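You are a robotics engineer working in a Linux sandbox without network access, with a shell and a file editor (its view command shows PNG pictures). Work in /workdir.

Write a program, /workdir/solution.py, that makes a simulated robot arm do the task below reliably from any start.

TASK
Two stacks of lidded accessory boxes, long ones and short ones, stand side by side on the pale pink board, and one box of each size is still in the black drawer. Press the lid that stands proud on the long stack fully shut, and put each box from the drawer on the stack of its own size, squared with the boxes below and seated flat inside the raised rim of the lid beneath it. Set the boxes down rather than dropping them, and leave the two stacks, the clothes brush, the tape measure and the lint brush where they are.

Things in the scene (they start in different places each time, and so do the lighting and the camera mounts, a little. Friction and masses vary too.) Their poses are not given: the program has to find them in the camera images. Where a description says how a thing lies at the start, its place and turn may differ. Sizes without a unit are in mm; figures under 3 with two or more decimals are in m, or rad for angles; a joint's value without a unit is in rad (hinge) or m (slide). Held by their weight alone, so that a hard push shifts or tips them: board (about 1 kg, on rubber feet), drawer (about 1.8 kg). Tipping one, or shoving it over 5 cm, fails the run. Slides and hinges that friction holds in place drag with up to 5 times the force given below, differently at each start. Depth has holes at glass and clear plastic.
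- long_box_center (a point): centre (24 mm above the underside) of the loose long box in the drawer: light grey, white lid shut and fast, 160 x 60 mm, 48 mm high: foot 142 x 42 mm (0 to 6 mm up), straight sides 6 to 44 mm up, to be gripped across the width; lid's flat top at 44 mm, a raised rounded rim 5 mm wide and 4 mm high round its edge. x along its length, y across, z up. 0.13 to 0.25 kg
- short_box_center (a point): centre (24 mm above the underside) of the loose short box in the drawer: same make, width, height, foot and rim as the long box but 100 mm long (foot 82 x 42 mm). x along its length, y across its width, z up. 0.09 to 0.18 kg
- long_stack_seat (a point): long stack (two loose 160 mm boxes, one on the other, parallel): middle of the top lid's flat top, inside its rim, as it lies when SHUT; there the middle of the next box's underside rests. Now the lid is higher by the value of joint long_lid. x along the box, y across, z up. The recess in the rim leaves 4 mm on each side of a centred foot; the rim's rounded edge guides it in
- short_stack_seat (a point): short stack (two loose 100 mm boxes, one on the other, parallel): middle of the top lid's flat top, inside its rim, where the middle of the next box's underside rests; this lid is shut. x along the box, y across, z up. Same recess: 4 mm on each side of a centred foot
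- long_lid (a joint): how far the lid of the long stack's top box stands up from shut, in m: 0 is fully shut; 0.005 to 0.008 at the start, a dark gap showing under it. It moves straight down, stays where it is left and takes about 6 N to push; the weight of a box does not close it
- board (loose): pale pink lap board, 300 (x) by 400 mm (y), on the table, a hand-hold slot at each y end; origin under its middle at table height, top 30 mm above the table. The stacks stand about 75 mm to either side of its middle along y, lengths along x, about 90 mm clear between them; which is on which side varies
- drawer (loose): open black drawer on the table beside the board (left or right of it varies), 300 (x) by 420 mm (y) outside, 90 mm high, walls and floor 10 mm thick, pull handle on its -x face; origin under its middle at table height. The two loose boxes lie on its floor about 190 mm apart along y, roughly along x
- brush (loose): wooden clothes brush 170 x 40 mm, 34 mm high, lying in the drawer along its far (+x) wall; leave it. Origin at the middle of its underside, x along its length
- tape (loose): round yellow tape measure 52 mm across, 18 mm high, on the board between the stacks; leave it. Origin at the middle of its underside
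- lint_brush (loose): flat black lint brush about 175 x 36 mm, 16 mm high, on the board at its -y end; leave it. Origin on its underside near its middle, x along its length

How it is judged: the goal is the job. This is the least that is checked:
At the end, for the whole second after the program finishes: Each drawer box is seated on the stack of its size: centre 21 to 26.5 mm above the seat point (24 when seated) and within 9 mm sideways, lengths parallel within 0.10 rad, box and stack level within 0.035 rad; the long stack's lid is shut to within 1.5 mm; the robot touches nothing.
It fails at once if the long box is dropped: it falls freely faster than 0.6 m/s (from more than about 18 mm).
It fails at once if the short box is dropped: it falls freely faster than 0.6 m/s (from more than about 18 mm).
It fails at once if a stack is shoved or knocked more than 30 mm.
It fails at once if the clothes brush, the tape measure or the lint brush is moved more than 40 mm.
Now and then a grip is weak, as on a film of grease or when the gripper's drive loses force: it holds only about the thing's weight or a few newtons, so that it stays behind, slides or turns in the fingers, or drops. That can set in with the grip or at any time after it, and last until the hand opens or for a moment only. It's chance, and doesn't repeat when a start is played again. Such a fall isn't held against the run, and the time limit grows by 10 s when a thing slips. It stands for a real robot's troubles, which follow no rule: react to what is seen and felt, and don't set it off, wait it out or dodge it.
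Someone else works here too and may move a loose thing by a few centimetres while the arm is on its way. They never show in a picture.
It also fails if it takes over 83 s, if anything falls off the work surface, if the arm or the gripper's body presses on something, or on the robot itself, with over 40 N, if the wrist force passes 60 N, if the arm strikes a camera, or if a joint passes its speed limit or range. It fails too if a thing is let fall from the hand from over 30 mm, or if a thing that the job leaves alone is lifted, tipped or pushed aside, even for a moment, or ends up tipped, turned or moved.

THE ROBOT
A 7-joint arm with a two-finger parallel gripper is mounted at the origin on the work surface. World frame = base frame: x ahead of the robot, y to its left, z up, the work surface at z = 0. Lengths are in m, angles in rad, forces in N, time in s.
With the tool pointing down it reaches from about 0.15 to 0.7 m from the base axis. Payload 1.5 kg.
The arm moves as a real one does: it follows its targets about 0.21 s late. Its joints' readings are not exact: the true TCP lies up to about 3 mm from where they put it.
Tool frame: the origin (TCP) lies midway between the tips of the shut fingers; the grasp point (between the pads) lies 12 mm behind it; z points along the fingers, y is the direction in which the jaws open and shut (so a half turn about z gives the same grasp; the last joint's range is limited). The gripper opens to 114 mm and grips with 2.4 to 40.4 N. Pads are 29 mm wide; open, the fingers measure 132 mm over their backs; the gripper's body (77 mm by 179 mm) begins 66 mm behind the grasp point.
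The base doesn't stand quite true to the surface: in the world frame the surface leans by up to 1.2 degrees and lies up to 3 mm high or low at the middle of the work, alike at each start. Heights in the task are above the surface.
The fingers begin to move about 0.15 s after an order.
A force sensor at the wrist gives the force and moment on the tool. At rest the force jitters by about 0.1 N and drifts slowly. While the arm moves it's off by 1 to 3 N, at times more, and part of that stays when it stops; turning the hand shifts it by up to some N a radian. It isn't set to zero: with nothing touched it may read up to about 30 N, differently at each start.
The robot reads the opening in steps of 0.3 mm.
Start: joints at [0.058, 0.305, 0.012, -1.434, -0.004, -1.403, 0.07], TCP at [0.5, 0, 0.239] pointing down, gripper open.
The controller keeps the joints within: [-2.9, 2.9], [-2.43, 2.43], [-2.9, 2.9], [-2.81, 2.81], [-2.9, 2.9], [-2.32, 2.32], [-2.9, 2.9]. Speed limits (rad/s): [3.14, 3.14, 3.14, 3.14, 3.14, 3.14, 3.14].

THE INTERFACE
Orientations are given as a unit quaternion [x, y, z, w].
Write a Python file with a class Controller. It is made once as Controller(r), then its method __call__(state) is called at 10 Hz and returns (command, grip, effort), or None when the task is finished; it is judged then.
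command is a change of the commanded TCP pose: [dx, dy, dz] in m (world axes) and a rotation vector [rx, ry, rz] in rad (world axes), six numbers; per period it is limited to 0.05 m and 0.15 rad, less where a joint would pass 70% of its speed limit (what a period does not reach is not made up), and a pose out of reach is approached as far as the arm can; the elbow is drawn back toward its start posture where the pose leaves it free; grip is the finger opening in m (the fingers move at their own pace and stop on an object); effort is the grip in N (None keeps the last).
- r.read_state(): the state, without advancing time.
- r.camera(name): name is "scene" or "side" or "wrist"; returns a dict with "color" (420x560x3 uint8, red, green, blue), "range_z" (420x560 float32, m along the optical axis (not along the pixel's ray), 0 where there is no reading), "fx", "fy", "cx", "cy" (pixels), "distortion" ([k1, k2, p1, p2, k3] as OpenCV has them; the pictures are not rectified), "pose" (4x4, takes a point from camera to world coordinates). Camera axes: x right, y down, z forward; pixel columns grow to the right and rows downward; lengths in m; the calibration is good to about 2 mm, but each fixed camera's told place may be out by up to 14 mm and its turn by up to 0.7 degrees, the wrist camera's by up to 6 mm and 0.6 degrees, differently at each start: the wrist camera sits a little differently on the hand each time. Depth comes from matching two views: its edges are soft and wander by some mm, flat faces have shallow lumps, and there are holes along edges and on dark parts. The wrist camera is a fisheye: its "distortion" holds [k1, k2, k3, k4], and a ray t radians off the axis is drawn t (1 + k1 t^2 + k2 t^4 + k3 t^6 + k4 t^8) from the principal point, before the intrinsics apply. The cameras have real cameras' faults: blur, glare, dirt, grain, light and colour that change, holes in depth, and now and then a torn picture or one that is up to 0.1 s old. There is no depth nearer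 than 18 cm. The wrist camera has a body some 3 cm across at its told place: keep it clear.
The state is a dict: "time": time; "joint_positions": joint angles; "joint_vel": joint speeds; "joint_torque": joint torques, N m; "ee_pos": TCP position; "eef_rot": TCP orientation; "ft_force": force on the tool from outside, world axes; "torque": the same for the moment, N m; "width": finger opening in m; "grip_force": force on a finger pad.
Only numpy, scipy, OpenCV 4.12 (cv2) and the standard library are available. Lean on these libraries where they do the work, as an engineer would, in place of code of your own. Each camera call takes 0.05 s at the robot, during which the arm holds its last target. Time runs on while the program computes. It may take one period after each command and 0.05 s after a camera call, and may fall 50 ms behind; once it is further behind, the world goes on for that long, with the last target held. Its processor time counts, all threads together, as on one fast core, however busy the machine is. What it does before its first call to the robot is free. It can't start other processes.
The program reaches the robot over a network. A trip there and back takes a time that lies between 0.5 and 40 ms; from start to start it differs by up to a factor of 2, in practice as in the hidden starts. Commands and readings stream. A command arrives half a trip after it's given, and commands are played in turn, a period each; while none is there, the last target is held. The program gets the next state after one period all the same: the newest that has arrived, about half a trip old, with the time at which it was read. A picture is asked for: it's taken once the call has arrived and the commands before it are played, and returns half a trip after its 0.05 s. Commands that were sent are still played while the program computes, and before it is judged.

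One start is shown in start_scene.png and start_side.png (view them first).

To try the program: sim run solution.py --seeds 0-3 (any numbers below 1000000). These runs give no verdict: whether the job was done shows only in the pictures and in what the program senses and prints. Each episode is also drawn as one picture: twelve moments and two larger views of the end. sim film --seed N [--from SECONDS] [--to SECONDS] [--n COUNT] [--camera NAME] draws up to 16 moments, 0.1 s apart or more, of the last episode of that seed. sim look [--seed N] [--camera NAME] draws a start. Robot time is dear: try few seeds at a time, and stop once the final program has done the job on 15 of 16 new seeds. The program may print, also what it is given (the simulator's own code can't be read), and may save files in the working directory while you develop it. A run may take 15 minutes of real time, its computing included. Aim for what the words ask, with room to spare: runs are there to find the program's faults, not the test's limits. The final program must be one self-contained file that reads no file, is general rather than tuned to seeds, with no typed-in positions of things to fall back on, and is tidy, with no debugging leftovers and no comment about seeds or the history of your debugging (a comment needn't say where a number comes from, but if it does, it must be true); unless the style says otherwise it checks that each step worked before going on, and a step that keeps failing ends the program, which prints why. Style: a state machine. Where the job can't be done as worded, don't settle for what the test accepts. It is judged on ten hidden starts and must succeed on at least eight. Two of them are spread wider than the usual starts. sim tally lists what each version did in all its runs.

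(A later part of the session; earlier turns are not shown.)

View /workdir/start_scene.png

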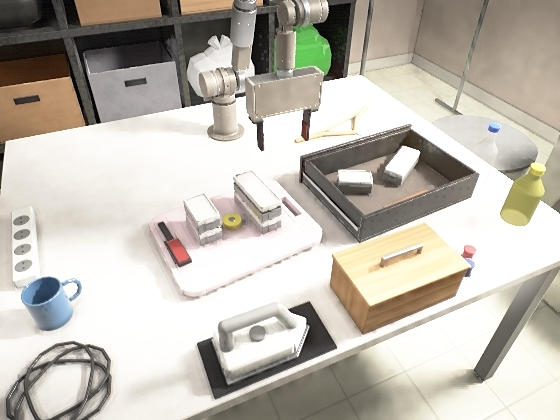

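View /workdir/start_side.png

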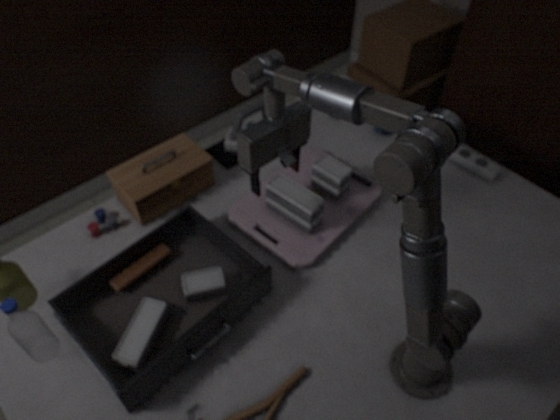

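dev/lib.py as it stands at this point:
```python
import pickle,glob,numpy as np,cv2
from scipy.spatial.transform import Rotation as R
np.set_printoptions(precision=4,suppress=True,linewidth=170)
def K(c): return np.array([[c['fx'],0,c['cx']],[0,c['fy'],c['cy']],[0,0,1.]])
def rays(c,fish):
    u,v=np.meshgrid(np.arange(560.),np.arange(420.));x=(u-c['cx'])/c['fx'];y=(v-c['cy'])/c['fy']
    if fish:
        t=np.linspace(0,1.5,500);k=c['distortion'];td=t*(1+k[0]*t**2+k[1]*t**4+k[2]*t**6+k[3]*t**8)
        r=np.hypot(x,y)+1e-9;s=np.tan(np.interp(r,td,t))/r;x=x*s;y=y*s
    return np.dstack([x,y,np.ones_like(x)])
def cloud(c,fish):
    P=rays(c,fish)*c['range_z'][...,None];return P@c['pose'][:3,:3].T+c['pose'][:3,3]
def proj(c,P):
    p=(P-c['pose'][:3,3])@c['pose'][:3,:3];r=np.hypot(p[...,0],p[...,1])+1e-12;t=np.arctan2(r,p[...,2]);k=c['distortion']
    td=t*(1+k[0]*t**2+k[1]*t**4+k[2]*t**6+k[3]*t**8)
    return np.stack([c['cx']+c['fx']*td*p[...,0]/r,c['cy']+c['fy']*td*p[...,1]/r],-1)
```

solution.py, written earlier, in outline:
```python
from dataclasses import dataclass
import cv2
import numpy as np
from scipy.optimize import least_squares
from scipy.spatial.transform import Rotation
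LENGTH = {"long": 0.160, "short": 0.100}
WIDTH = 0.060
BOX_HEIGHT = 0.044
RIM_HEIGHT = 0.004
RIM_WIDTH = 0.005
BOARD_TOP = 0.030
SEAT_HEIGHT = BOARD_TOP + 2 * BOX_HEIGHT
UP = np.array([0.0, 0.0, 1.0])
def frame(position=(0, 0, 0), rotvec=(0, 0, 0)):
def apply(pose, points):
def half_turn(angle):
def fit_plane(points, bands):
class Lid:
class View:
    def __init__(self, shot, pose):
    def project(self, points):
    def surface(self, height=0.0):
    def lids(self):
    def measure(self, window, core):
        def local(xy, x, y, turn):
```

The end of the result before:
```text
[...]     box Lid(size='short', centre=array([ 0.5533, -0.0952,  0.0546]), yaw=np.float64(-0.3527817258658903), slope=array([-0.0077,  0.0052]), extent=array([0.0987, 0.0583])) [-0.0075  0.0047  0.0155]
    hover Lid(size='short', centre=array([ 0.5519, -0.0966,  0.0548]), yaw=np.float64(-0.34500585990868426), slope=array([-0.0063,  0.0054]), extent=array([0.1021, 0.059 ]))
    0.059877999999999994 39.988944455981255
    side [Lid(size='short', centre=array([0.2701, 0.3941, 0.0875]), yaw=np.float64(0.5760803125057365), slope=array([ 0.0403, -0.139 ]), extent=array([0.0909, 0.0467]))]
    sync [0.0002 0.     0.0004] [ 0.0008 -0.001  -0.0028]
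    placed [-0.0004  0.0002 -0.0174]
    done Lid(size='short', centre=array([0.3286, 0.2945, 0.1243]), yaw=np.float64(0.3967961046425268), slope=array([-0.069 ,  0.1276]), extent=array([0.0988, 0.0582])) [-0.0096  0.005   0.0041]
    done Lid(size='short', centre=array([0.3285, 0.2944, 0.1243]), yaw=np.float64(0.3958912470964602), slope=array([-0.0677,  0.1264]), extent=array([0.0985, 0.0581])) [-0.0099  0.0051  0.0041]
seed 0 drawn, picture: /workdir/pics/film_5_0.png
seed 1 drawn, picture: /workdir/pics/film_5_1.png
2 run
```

```bash
cd /workdir; cat > dev/t2.py <<'E'
from lib import *
for k,f in enumerate(sorted(glob.glob('data/e1*'))):
    pics,log=pickle.load(open(f,'rb'));print(f)
    for tag in('press','close','place'):
        L=[l for l in log if l['tag']==tag][:75];f0=L[0]['ft_force'];print(tag)
        for l in L:
            if tag=='close':print('%.4f/%.0f'%(l['width'],l['grip_force']),end=' ')
            elif np.linalg.norm(l['ft_force']-f0)>.8 and l['time']<L[0]['time']+9:print('%.2f %.1f %.1f'%(l['time'],l['cmd'][2]*1e3,l['ee_pos'][2]*1e3),np.round(l['ft_force']-f0,1))
    ims=[cv2.resize(c['color'][70:330,180:380,::-1],None,fx=1.6,fy=1.6,interpolation=cv2.INTER_CUBIC) for t,n,c,s in pics if t in('held','side','above','down')]
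    cv2.imwrite(f'pics/v{k}.png',np.vstack([np.hstack(ims[:5]),np.hstack(ims[5:10])]))
cv2.imwrite('pics/a.png',np.vstack([cv2.imread(f'pics/v{k}.png') for k in(0,1)]))
E
python3 dev/t2.py
```

View /workdir/pics/a.png

View /workdir/pics/film_5_0.png

```text
data/e1_215545241.pkl
press
11.13 126.2 127.8 [0.1 0.3 1.9]
11.23 125.8 127.8 [0.1 0.3 3.4]
11.33 125.4 127.8 [0.  0.5 5.3]
11.43 125.0 127.7 [-0.3  0.4  6.8]
11.53 124.6 127.7 [-0.5  0.2  8. ]
11.63 124.2 127.4 [-0.7  0.3  8. ]
11.73 123.8 127.0 [-0.6  0.2  7.8]
11.83 123.4 126.6 [-0.7  0.2  8. ]
11.93 123.0 126.2 [-0.6  0.1  8. ]
12.03 122.6 125.8 [-0.4  0.1  8. ]
12.13 122.2 125.4 [-0.7  0.2  7.9]
12.23 121.8 125.0 [-0.8  0.4  8. ]
12.33 121.4 124.6 [-0.6  0.1  8. ]
12.43 121.0 124.2 [-0.7  0.1  8.1]
12.53 120.6 123.8 [-0.8  0.2  8.1]
12.63 120.2 123.4 [-0.8  0.3  8.3]
12.73 119.8 123.0 [-0.8  0.2  8.3]
12.83 119.4 122.6 [-0.7  0.3  8. ]
12.93 119.0 122.2 [-0.6  0.4  8.1]
13.03 118.6 121.8 [-0.7  0.3  8.2]
13.13 118.2 121.4 [-0.7  0.3  8.3]
13.23 117.8 121.0 [-0.6  0.3  8.1]
13.33 117.4 120.6 [-0.6  0.4  8.1]
13.43 117.0 120.5 [-1.1  0.3  9.7]
13.53 116.6 120.5 [-1.4  0.2 11.3]
13.63 116.2 120.4 [-1.8  0.  12.5]
13.73 115.8 120.4 [-2.2  0.1 13.9]
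13.83 115.4 120.4 [-2.4 -0.1 15.2]
13.93 115.0 120.4 [-2.9  0.  16.6]
14.03 114.6 120.4 [-3.2  0.  17.9]
14.13 114.2 120.3 [-3.7 -0.1 19.2]
14.23 113.8 120.3 [-4.  -0.2 20.7]
14.33 113.4 120.3 [-4.4 -0.4 22. ]
14.43 113.0 120.3 [-4.8 -0.3 23.3]
14.53 112.6 120.2 [-5.2 -0.4 24.7]
14.63 112.2 120.2 [-5.4 -0.6 26. ]
14.73 111.8 120.2 [-6.  -0.4 27.5]
14.83 111.4 120.2 [-6.3 -0.6 28.9]
14.93 111.4 120.1 [-6.7 -0.6 30.3]
15.03 111.4 120.1 [-7.  -0.7 31.6]
15.13 111.4 120.1 [-7.2 -0.8 32.2]
close
0.0839/0 0.0839/0 0.0822/0 0.0727/0 0.0615/0 0.0599/40 0.0599/40 0.0599/40 0.0599/40 0.0599/40 0.0839/0 0.0839/0 0.0822/0 0.0727/0 0.0615/0 0.0599/40 0.0599/40 0.0599/40 0.0599/40 0.0599/40 place
32.82 131.8 134.1 [0.2 0.1 1.4]
32.92 131.2 134.1 [ 0.1 -0.   3.4]
33.02 130.6 134.0 [-0.   0.   5.6]
33.12 130.6 134.0 [-0.8 -0.1  9. ]
33.22 130.6 134.0 [-1.3 -0.1 11. ]
33.32 130.6 133.9 [-1.5 -0.2 11.7]
33.42 130.6 133.9 [-1.6 -0.2 12.3]
33.52 130.6 133.9 [-1.6 -0.2 12.6]
33.62 130.6 133.9 [-1.5 -0.2 12.9]
33.72 130.6 133.9 [-1.3 -0.1 13.1]
33.82 130.6 133.9 [-1.3  0.  13.3]
data/e1_215550187.pkl
press
11.25 123.3 124.8 [-0.  -0.   1.6]
11.35 122.9 124.8 [-0.1 -0.   2.7]
11.45 122.5 124.8 [-0.1  0.   4.1]
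11.55 122.1 124.7 [0.2 0.1 5.8]
11.65 121.7 124.7 [-0.1  0.3  6.9]
11.75 121.3 124.7 [-0.2  0.2  7.7]
11.85 120.9 124.7 [-0.5  0.5  8.6]
11.95 120.5 124.6 [-0.4  0.5  8.7]
12.05 120.1 124.4 [-0.7  0.7  8.8]
12.15 119.7 123.9 [-0.4  0.6  8.9]
12.25 119.3 123.5 [-0.5  0.8  8.9]
12.35 118.9 123.1 [-0.5  0.8  8.9]
12.45 118.5 122.7 [-0.8  0.7  9.1]
12.55 118.1 122.3 [-0.5  0.8  9.1]
12.65 117.7 121.9 [-0.5  0.7  9.1]
12.75 117.3 121.5 [-0.7  0.6  9.1]
12.85 116.9 121.1 [-0.6  0.7  9. ]
12.95 116.5 120.7 [-0.6  0.6  9. ]
13.05 116.1 120.3 [-0.5  0.5  9. ]
13.15 115.7 119.9 [-0.3  0.6  9. ]
13.25 115.3 119.4 [-0.6  0.6  9. ]
13.35 114.9 119.1 [-0.5  0.6  9.1]
13.45 114.5 118.7 [-0.8  0.8  9.2]
13.55 114.1 118.5 [-0.9  0.9 10.1]
13.65 113.7 118.5 [-1.1  1.1 10.9]
13.75 113.3 118.5 [-1.4  1.2 11.9]
13.85 112.9 118.5 [-1.5  1.4 12.7]
13.95 112.5 118.4 [-1.8  1.6 13.7]
14.05 112.1 118.4 [-2.   1.8 14.5]
14.15 111.7 118.4 [-2.2  2.  15.5]
14.25 111.3 118.4 [-2.3  2.1 16.5]
14.35 110.9 118.3 [-2.5  2.2 17.3]
14.45 110.5 118.3 [-2.8  2.4 18.2]
14.55 110.1 118.3 [-3.   2.6 19.1]
14.65 109.7 118.3 [-3.2  2.7 20. ]
14.75 109.3 118.3 [-3.4  2.8 20.9]
14.85 108.9 118.3 [-3.6  3.  21.8]
close
0.0839/0 0.0839/0 0.0826/0 0.0737/0 0.0625/0 0.0599/40 0.0599/40 0.0599/40 0.0599/40 0.0599/40 0.0839/0 0.0839/0 0.0826/0 0.0737/0 0.0625/0 0.0599/40 0.0599/40 0.0599/40 0.0599/40 0.0599/40 place
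34.38 131.8 134.0 [0.1 0.1 1.7]
34.48 131.2 134.0 [-0.   0.1  3.5]
34.58 130.6 134.0 [ 0.  -0.1  5.6]
34.67 130.6 133.9 [-0.5  0.4  8.4]
34.77 130.6 133.9 [-0.8  0.6 10.3]
34.88 130.6 133.9 [-1.2  0.9 11.6]
34.98 130.6 133.9 [-1.4  0.7 12. ]
35.08 130.6 133.8 [-1.6  0.8 12.5]
35.17 130.6 133.9 [-1.5  0.8 12.7]
35.27 130.6 133.9 [-1.8  1.  13. ]
35.38 130.6 133.8 [-1.7  1.  13.2]
```

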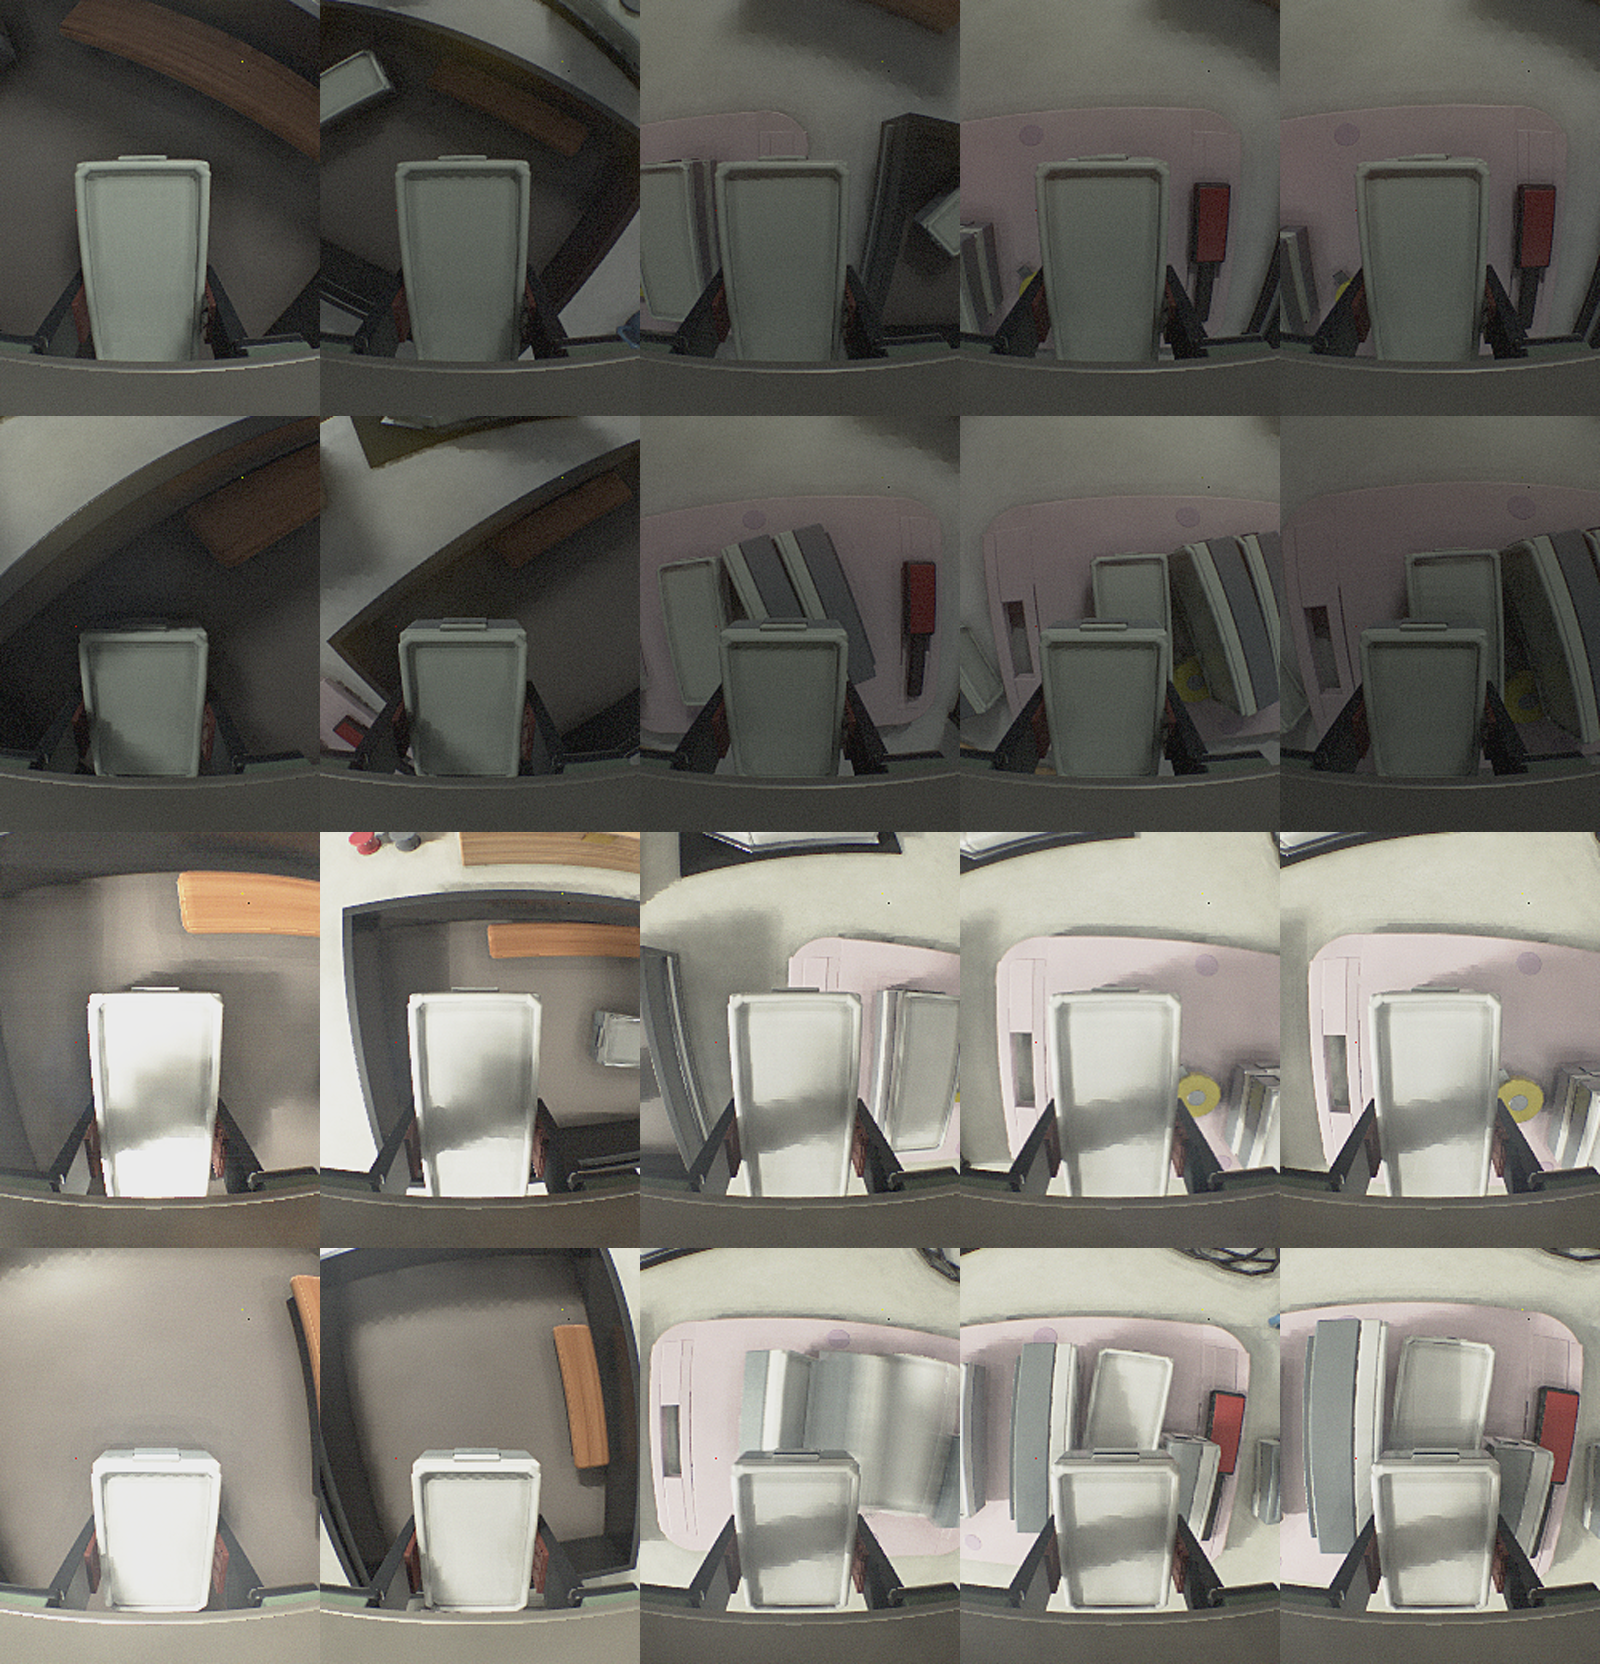

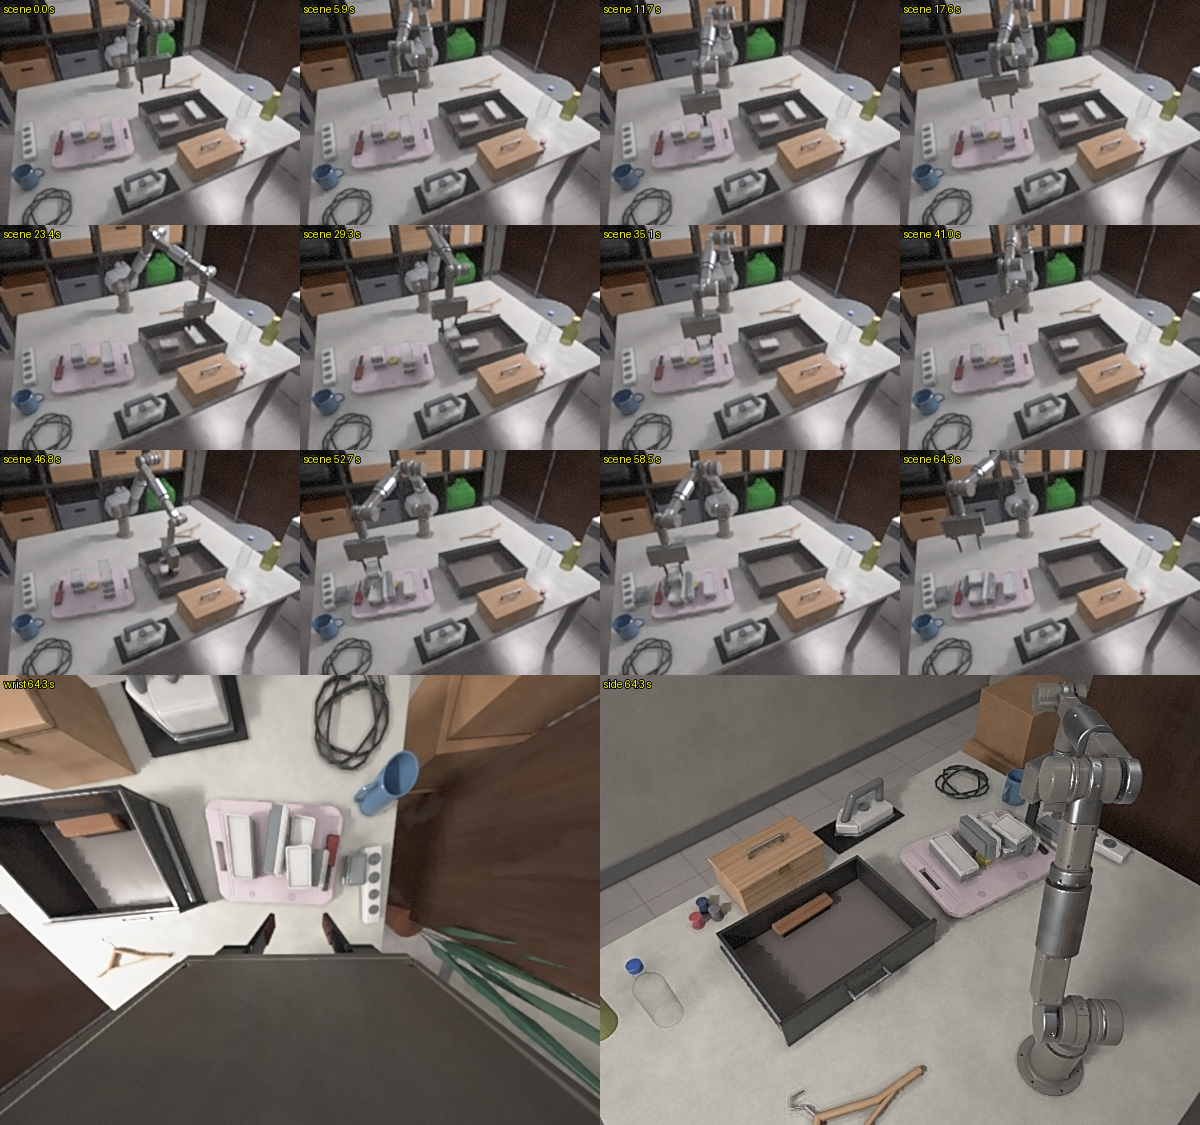

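```bash
cd /workdir; cat > dev/t3.py <<'E'
from lib import *
import sys,time;sys.path.insert(0,'/workdir')
from solution import *
from scipy.ndimage import map_coordinates
def tool(st):
    T=np.eye(4);T[:3,:3]=R.from_quat(st['eef_rot']).as_matrix()@np.diag([1,-1,-1]);T[:3,3]=st['ee_pos'];return T
rows=[]
for k,f in enumerate(sorted(glob.glob('data/e1*'))):
    pics,log=pickle.load(open(f,'rb'));row=[]
    for t,n,c,s in pics:
        if t not in('held','side','above'):continue
        v=View(c,np.linalg.inv(tool(s))@c['pose'])
        x,y=np.meshgrid(np.arange(.095,-.05,-.00025),np.arange(.0425,-.0425,-.00025),indexing='ij')
        uv=v.project(np.dstack([x,y,0*x+.033])).astype('f4')
        im=cv2.remap(v.grey,uv[...,0],uv[...,1],cv2.INTER_CUBIC);im=np.clip(im/np.percentile(im,99)*255,0,255).astype('u1')
        im=cv2.cvtColor(im,8);pr=im[260:340,:,0].mean(0)
        cv2.polylines(im,[np.c_[np.arange(len(pr)),570-pr].astype('i4')],0,(0,0,255))
        pr=im[:,100:140,0].mean(1)
        cv2.polylines(im,[np.c_[pr,np.arange(len(pr))].astype('i4')[:260]],0,(0,255,0))
        for yy in(50,290):im[::4,yy]=(255,0,0)
        im[60 if len(row)<4 else 180,::4]=(255,0,0)
        row.append(im)
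    rows+= [np.hstack([row[i] for i in(0,1,3,4,7)])]
cv2.imwrite('pics/a.png',np.vstack(rows))
E
python3 dev/t3.py
```

View /workdir/pics/a.png

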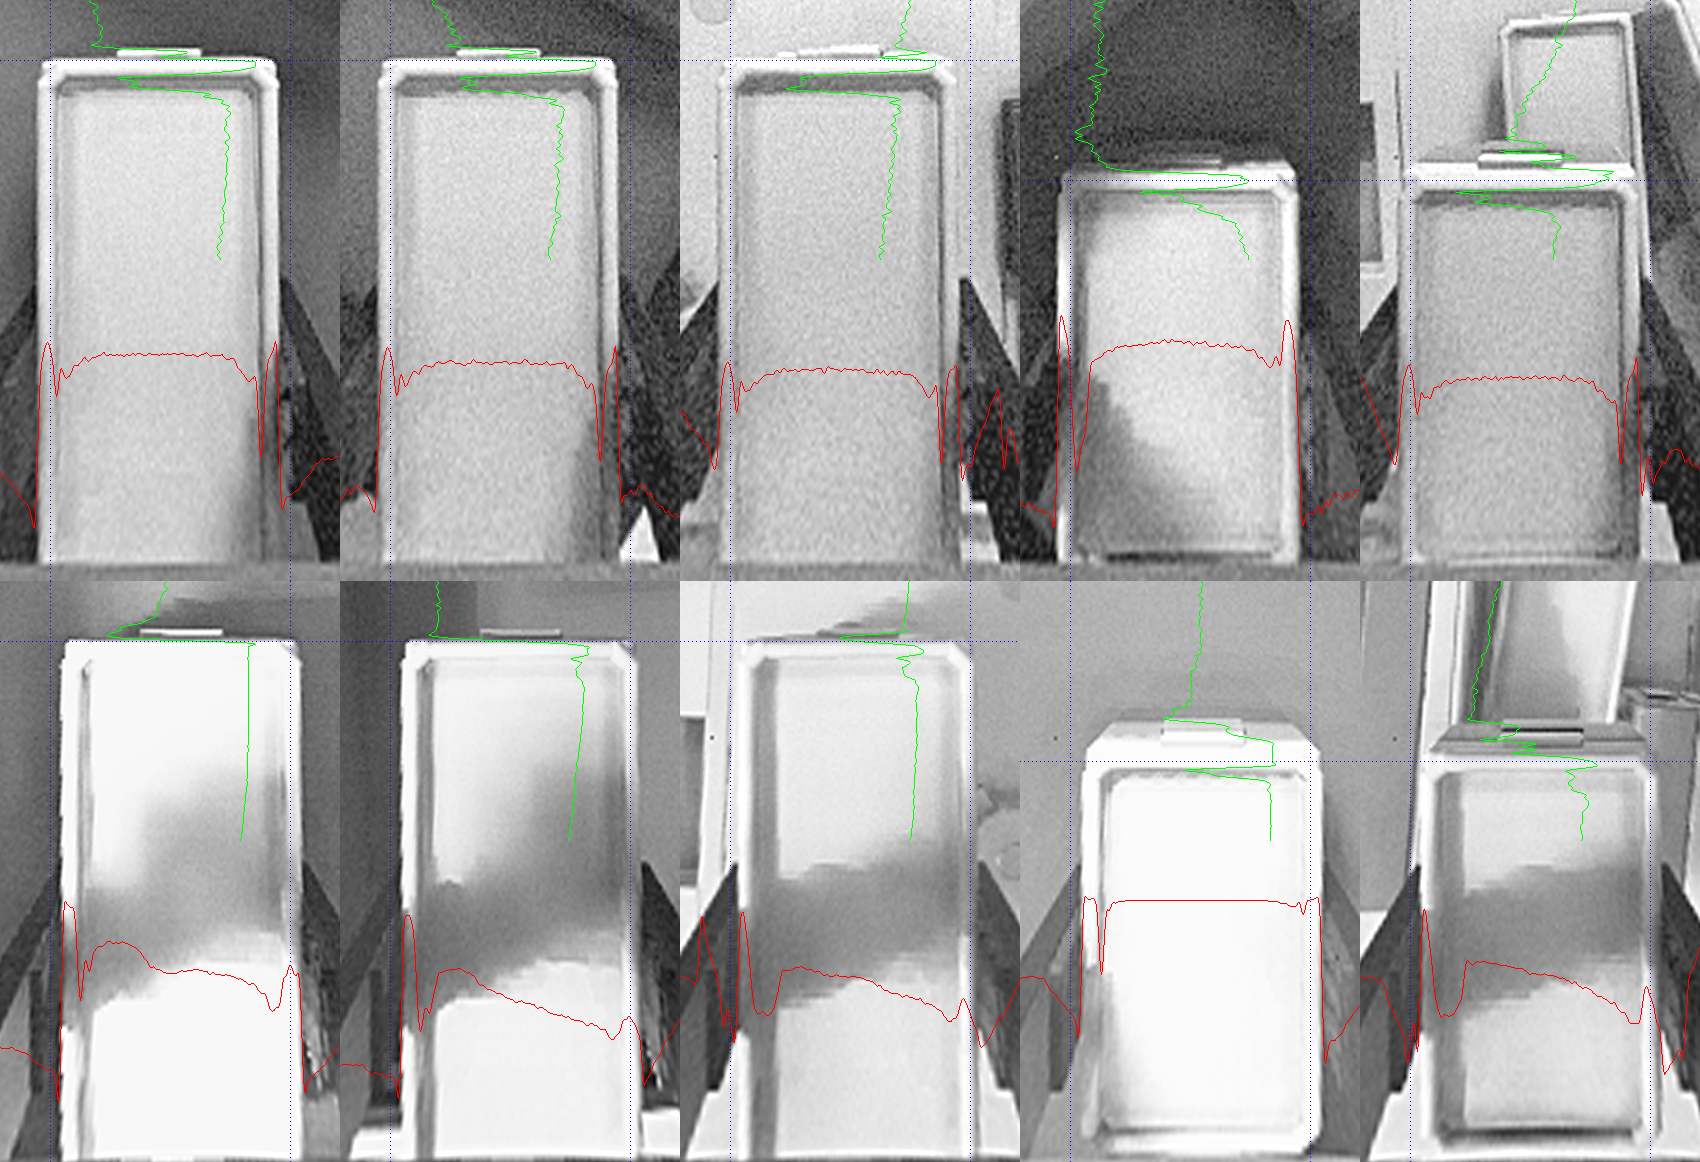

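```bash
cd /workdir; cat > dev/t4.py <<'E'
from lib import *
import sys,time;sys.path.insert(0,'/workdir/dev')
from percep0 import *
from scipy.ndimage import map_coordinates
def tool(st):
    T=np.eye(4);T[:3,:3]=R.from_quat(st['eef_rot']).as_matrix()@np.diag([1,-1,-1]);T[:3,3]=st['ee_pos'];return T
INS=np.array([-.001,.001,.0036,.0056])
def probes(L,back=None):
    x=np.linspace(-L/2+.008 if back is None else back,L/2-.008,20);y=np.linspace(-.021,.021,10)
    sides=np.array([[[a,s*(.03-i),.003] for i in INS] for s in(-1,1) for a in x])
    ends=np.array([[[s*(L/2-i),b,.003] for i in INS] for s in((1,-1) if back is None else (1,)) for b in y])
    return sides,ends
def score(v,pr,params):
    Rm=R.from_rotvec(params[:,3:]).as_matrix()
    P=np.einsum('nij,pkj->npki',Rm,pr)+params[:,None,None,:3]
    uv=v.project(P).astype('f4').reshape(len(params),-1,2)
    g=cv2.remap(v.lg,uv,None,cv2.INTER_LINEAR).reshape(P.shape[:-1])
    return (np.tanh((g[...,1]-g[...,0])/.15)+np.tanh((g[...,2]-g[...,3])/.15)).mean(1)/2
def search(v,pr,p,ax):
    g=np.stack(np.meshgrid(*[np.arange(-a,a+1e-9,b) for a,b in ax.values()]),-1).reshape(-1,len(ax))
    c=np.tile(p,(len(g),1));c[:,list(ax)]+=g;s=score(v,pr,c);i=s.argmax();return c[i],s[i]
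for k,f in enumerate(sorted(glob.glob('data/e1*'))):
    pics,log=pickle.load(open(f,'rb'));n=0
    for t,_,c,s in pics:
        if t in('held','side','above','down'):
            L=.16 if n<5 else .1;n+=1;t0=time.time()
            v=View(c,np.linalg.inv(tool(s))@c['pose']);v.lg=np.log(cv2.GaussianBlur(v.grey,(0,0),.6)+8)
            sd,en=probes(L,-.03);p=np.array([0,0,.03,0,0,0.])
            p,s1=search(v,sd,p,{1:(.008,.0005),2:(.008,.002),5:(.02,.01)})
            p,s1=search(v,sd,p,{2:(.02,.002),4:(.6,.04)})
            p,s1=search(v,sd,p,{1:(.0006,.0003),2:(.002,.001),4:(.04,.01),5:(.01,.005)})
            p,s2=search(v,en,p,{0:(.02,.0003)})
            print(t,L,p,'%.2f %.2f %.2f'%(s1,s2,time.time()-t0))
    for t,_,c,s in pics:
        if t in('long','stack','box','hover','side','done'):
            v=View(c,c['pose']);v.lg=np.log(cv2.GaussianBlur(v.grey,(0,0),.6)+8)
            for l in v.lids():
                if np.linalg.norm(l.centre[:2]-s['ee_pos'][:2])>.13:continue
                v.pose=np.linalg.inv(frame(l.centre,UP*l.yaw))@c['pose']
                sd,en=probes(LENGTH[l.size]);p=np.zeros(6)
                p,s1=search(v,sd,p,{1:(.003,.0002),5:(.04,.004)})
                p,s2=search(v,en,p,{0:(.004,.0002)})
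                print(t,l.size,l.centre,'%.3f'%l.yaw,'|',apply(frame(l.centre,UP*l.yaw),p[:3])[:2],'%.3f'%(l.yaw+p[5]),p[:2],'%.2f %.2f'%(s1,s2))
E
python3 dev/t4.py
```

```text
held 0.16 [0.0022 0.0022 0.036  0.     0.04   0.015 ] 0.75 0.96 0.18
held 0.16 [0.0004 0.0022 0.034  0.     0.01   0.015 ] 0.71 0.95 0.13
side 0.16 [0.0004 0.002  0.037  0.     0.03   0.005 ] 0.67 0.92 0.12
above 0.16 [0.0007 0.0023 0.036  0.     0.     0.015 ] 0.47 0.82 0.13
down 0.16 [0.0007 0.0023 0.037  0.     0.     0.01  ] 0.44 0.88 0.13
held 0.1 [ 0.004  0.003  0.032  0.    -0.04  -0.005] 0.77 0.98 0.13
held 0.1 [ 0.0031  0.0035  0.032   0.      0.04   -0.005 ] 0.74 0.96 0.12
side 0.1 [0.0049 0.0025 0.036  0.     0.01   0.02  ] 0.56 0.89 0.14
above 0.1 [ 0.0052  0.0023  0.036   0.     -0.02    0.015 ] 0.51 0.91 0.13
down 0.1 [0.0046 0.0022 0.036  0.     0.02   0.03  ] 0.58 0.83 0.12
long long [0.4179 0.1694 0.1282] 0.403 | [0.4194 0.1688] 0.407 [ 0.0012 -0.0012] 0.36 0.68
long long [0.4187 0.1699 0.1282] 0.398 | [0.4195 0.1685] 0.402 [ 0.0002 -0.0016] 0.33 0.69
stack long [0.4172 0.1711 0.121 ] 0.401 | [0.4181 0.1709] 0.397 [ 0.0008 -0.0006] 0.43 0.81
stack long [0.4171 0.1712 0.1209] 0.399 | [0.4183 0.1706] 0.391 [ 0.0008 -0.001 ] 0.44 0.80
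box long [ 0.5368 -0.318   0.0538] 0.820 | [ 0.5383 -0.3178] 0.820 [ 0.0012 -0.001 ] 0.74 0.91
box long [ 0.5371 -0.3176  0.0538] 0.818 | [ 0.5384 -0.3177] 0.818 [ 0.0008 -0.001 ] 0.73 0.92
hover long [ 0.5368 -0.3192  0.0542] 0.817 | [ 0.5385 -0.3186] 0.821 [ 0.0016 -0.0008] 0.69 0.89
side long [0.4173 0.1707 0.1211] 0.396 | [0.4166 0.1702] 0.392 [-0.0008 -0.0002] 0.44 0.56
done long [0.4153 0.1749 0.1651] 0.401 | [0.4166 0.1734] 0.405 [ 0.0006 -0.0018] 0.36 0.65
done long [0.4153 0.1747 0.1651] 0.403 | [0.4166 0.1735] 0.403 [ 0.0008 -0.0016] 0.36 0.64
stack short [0.3262 0.2979 0.1218] 0.361 | [0.3271 0.2978] 0.365 [ 0.0008 -0.0004] 0.55 0.82
stack short [0.3269 0.298  0.1218] 0.366 | [0.3271 0.2979] 0.366 [ 0.0002 -0.0002] 0.58 0.77
box short [ 0.553  -0.0956  0.0547] -0.343 | [ 0.5548 -0.0958] -0.343 [0.0018 0.0004] 0.90 0.82
box short [ 0.5533 -0.0952  0.0546] -0.353 | [ 0.5548 -0.0958] -0.341 [0.0016 0.    ] 0.89 0.82
hover short [ 0.5519 -0.0966  0.0548] -0.345 | [ 0.5541 -0.0965] -0.337 [0.002  0.0008] 0.85 0.63
done short [0.3286 0.2945 0.1243] 0.397 | [0.3291 0.2945] 0.385 [ 0.0004 -0.0002] 0.73 0.72
done short [0.3285 0.2944 0.1243] 0.396 | [0.3291 0.2945] 0.384 [ 0.0006 -0.0002] 0.72 0.71
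held 0.16 [ 0.0004 -0.0025  0.031   0.     -0.03   -0.005 ] 0.76 0.50 0.12
held 0.16 [ 0.0007 -0.0025  0.031   0.      0.02    0.    ] 0.80 0.61 0.11
side 0.16 [-0.0005 -0.0018  0.029   0.      0.05    0.005 ] 0.72 0.51 0.12
above 0.16 [ 0.0001 -0.001   0.029   0.      0.      0.    ] 0.68 0.51 0.12
down 0.16 [-0.0014 -0.002   0.03    0.      0.01   -0.005 ] 0.65 0.52 0.12
held 0.1 [ 0.004  -0.0028  0.033   0.      0.     -0.01  ] 0.62 0.52 0.12
held 0.1 [ 0.0046 -0.0027  0.032   0.     -0.02   -0.01  ] 0.74 0.78 0.12
side 0.1 [ 0.0007 -0.0015  0.029   0.      0.03    0.    ] 0.69 0.69 0.12
above 0.1 [ 0.0028 -0.002   0.03    0.     -0.03   -0.01  ] 0.81 0.60 0.12
down 0.1 [ 0.0031 -0.002   0.031   0.     -0.03   -0.02  ] 0.83 0.57 0.12
long long [ 0.5333 -0.2776  0.1269] -0.134 | [ 0.5323 -0.2767] -0.138 [-0.0012  0.0008] 0.69 0.44
long long [ 0.5329 -0.2774  0.1269] -0.130 | [ 0.5324 -0.2768] -0.134 [-0.0006  0.0006] 0.68 0.44
stack long [ 0.5326 -0.2757  0.1206] -0.135 | [ 0.5327 -0.2749] -0.139 [0.     0.0008] 0.71 0.39
stack long [ 0.5325 -0.2758  0.1207] -0.139 | [ 0.5327 -0.2748] -0.139 [0.    0.001] 0.74 0.45
box long [0.538  0.2709 0.0573] -0.091 | [0.5371 0.2716] -0.095 [-0.001   0.0006] 0.76 0.63
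box long [0.5383 0.2709 0.0573] -0.093 | [0.5371 0.2714] -0.093 [-0.0012  0.0004] 0.78 0.66
hover long [0.5362 0.2696 0.0574] -0.092 | [0.5364 0.2701] -0.088 [0.0002 0.0006] 0.75 0.68
side long [ 0.5338 -0.2764  0.1197] -0.133 | [ 0.5332 -0.2759] -0.149 [-0.0006  0.0004] 0.28 0.32
done long [ 0.5327 -0.2771  0.1648] -0.137 | [ 0.5322 -0.2761] -0.141 [-0.0006  0.001 ] 0.70 0.37
done long [ 0.5324 -0.2769  0.1648] -0.141 | [ 0.5325 -0.2763] -0.145 [0.     0.0006] 0.73 0.32
stack short [ 0.4637 -0.4166  0.1209] -0.130 | [ 0.4638 -0.4158] -0.134 [0.     0.0008] 0.84 0.55
stack short [ 0.4644 -0.4168  0.1209] -0.134 | [ 0.464  -0.4157] -0.130 [-0.0006  0.001 ] 0.82 0.56
box short [0.5482 0.0856 0.0571] 1.389 | [0.5476 0.0867] 1.393 [0.001  0.0008] 0.77 0.82
box short [0.5481 0.0856 0.057 ] 1.400 | [0.5477 0.0865] 1.388 [0.0008 0.0006] 0.84 0.88
hover short [0.5489 0.0854 0.057 ] 1.388 | [0.5484 0.0863] 1.384 [0.0008 0.0006] 0.70 0.54
side long [ 0.5183 -0.4137  0.0863] -0.219 | [ 0.517  -0.4103] -0.235 [-0.002  0.003] 0.04 0.25
done short [ 0.4664 -0.4203  0.1257] -0.094 | [ 0.4654 -0.4198] -0.110 [-0.001   0.0004] 0.81 0.55
done short [ 0.4663 -0.4204  0.1257] -0.106 | [ 0.4653 -0.4197] -0.110 [-0.001   0.0006] 0.81 0.55
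```

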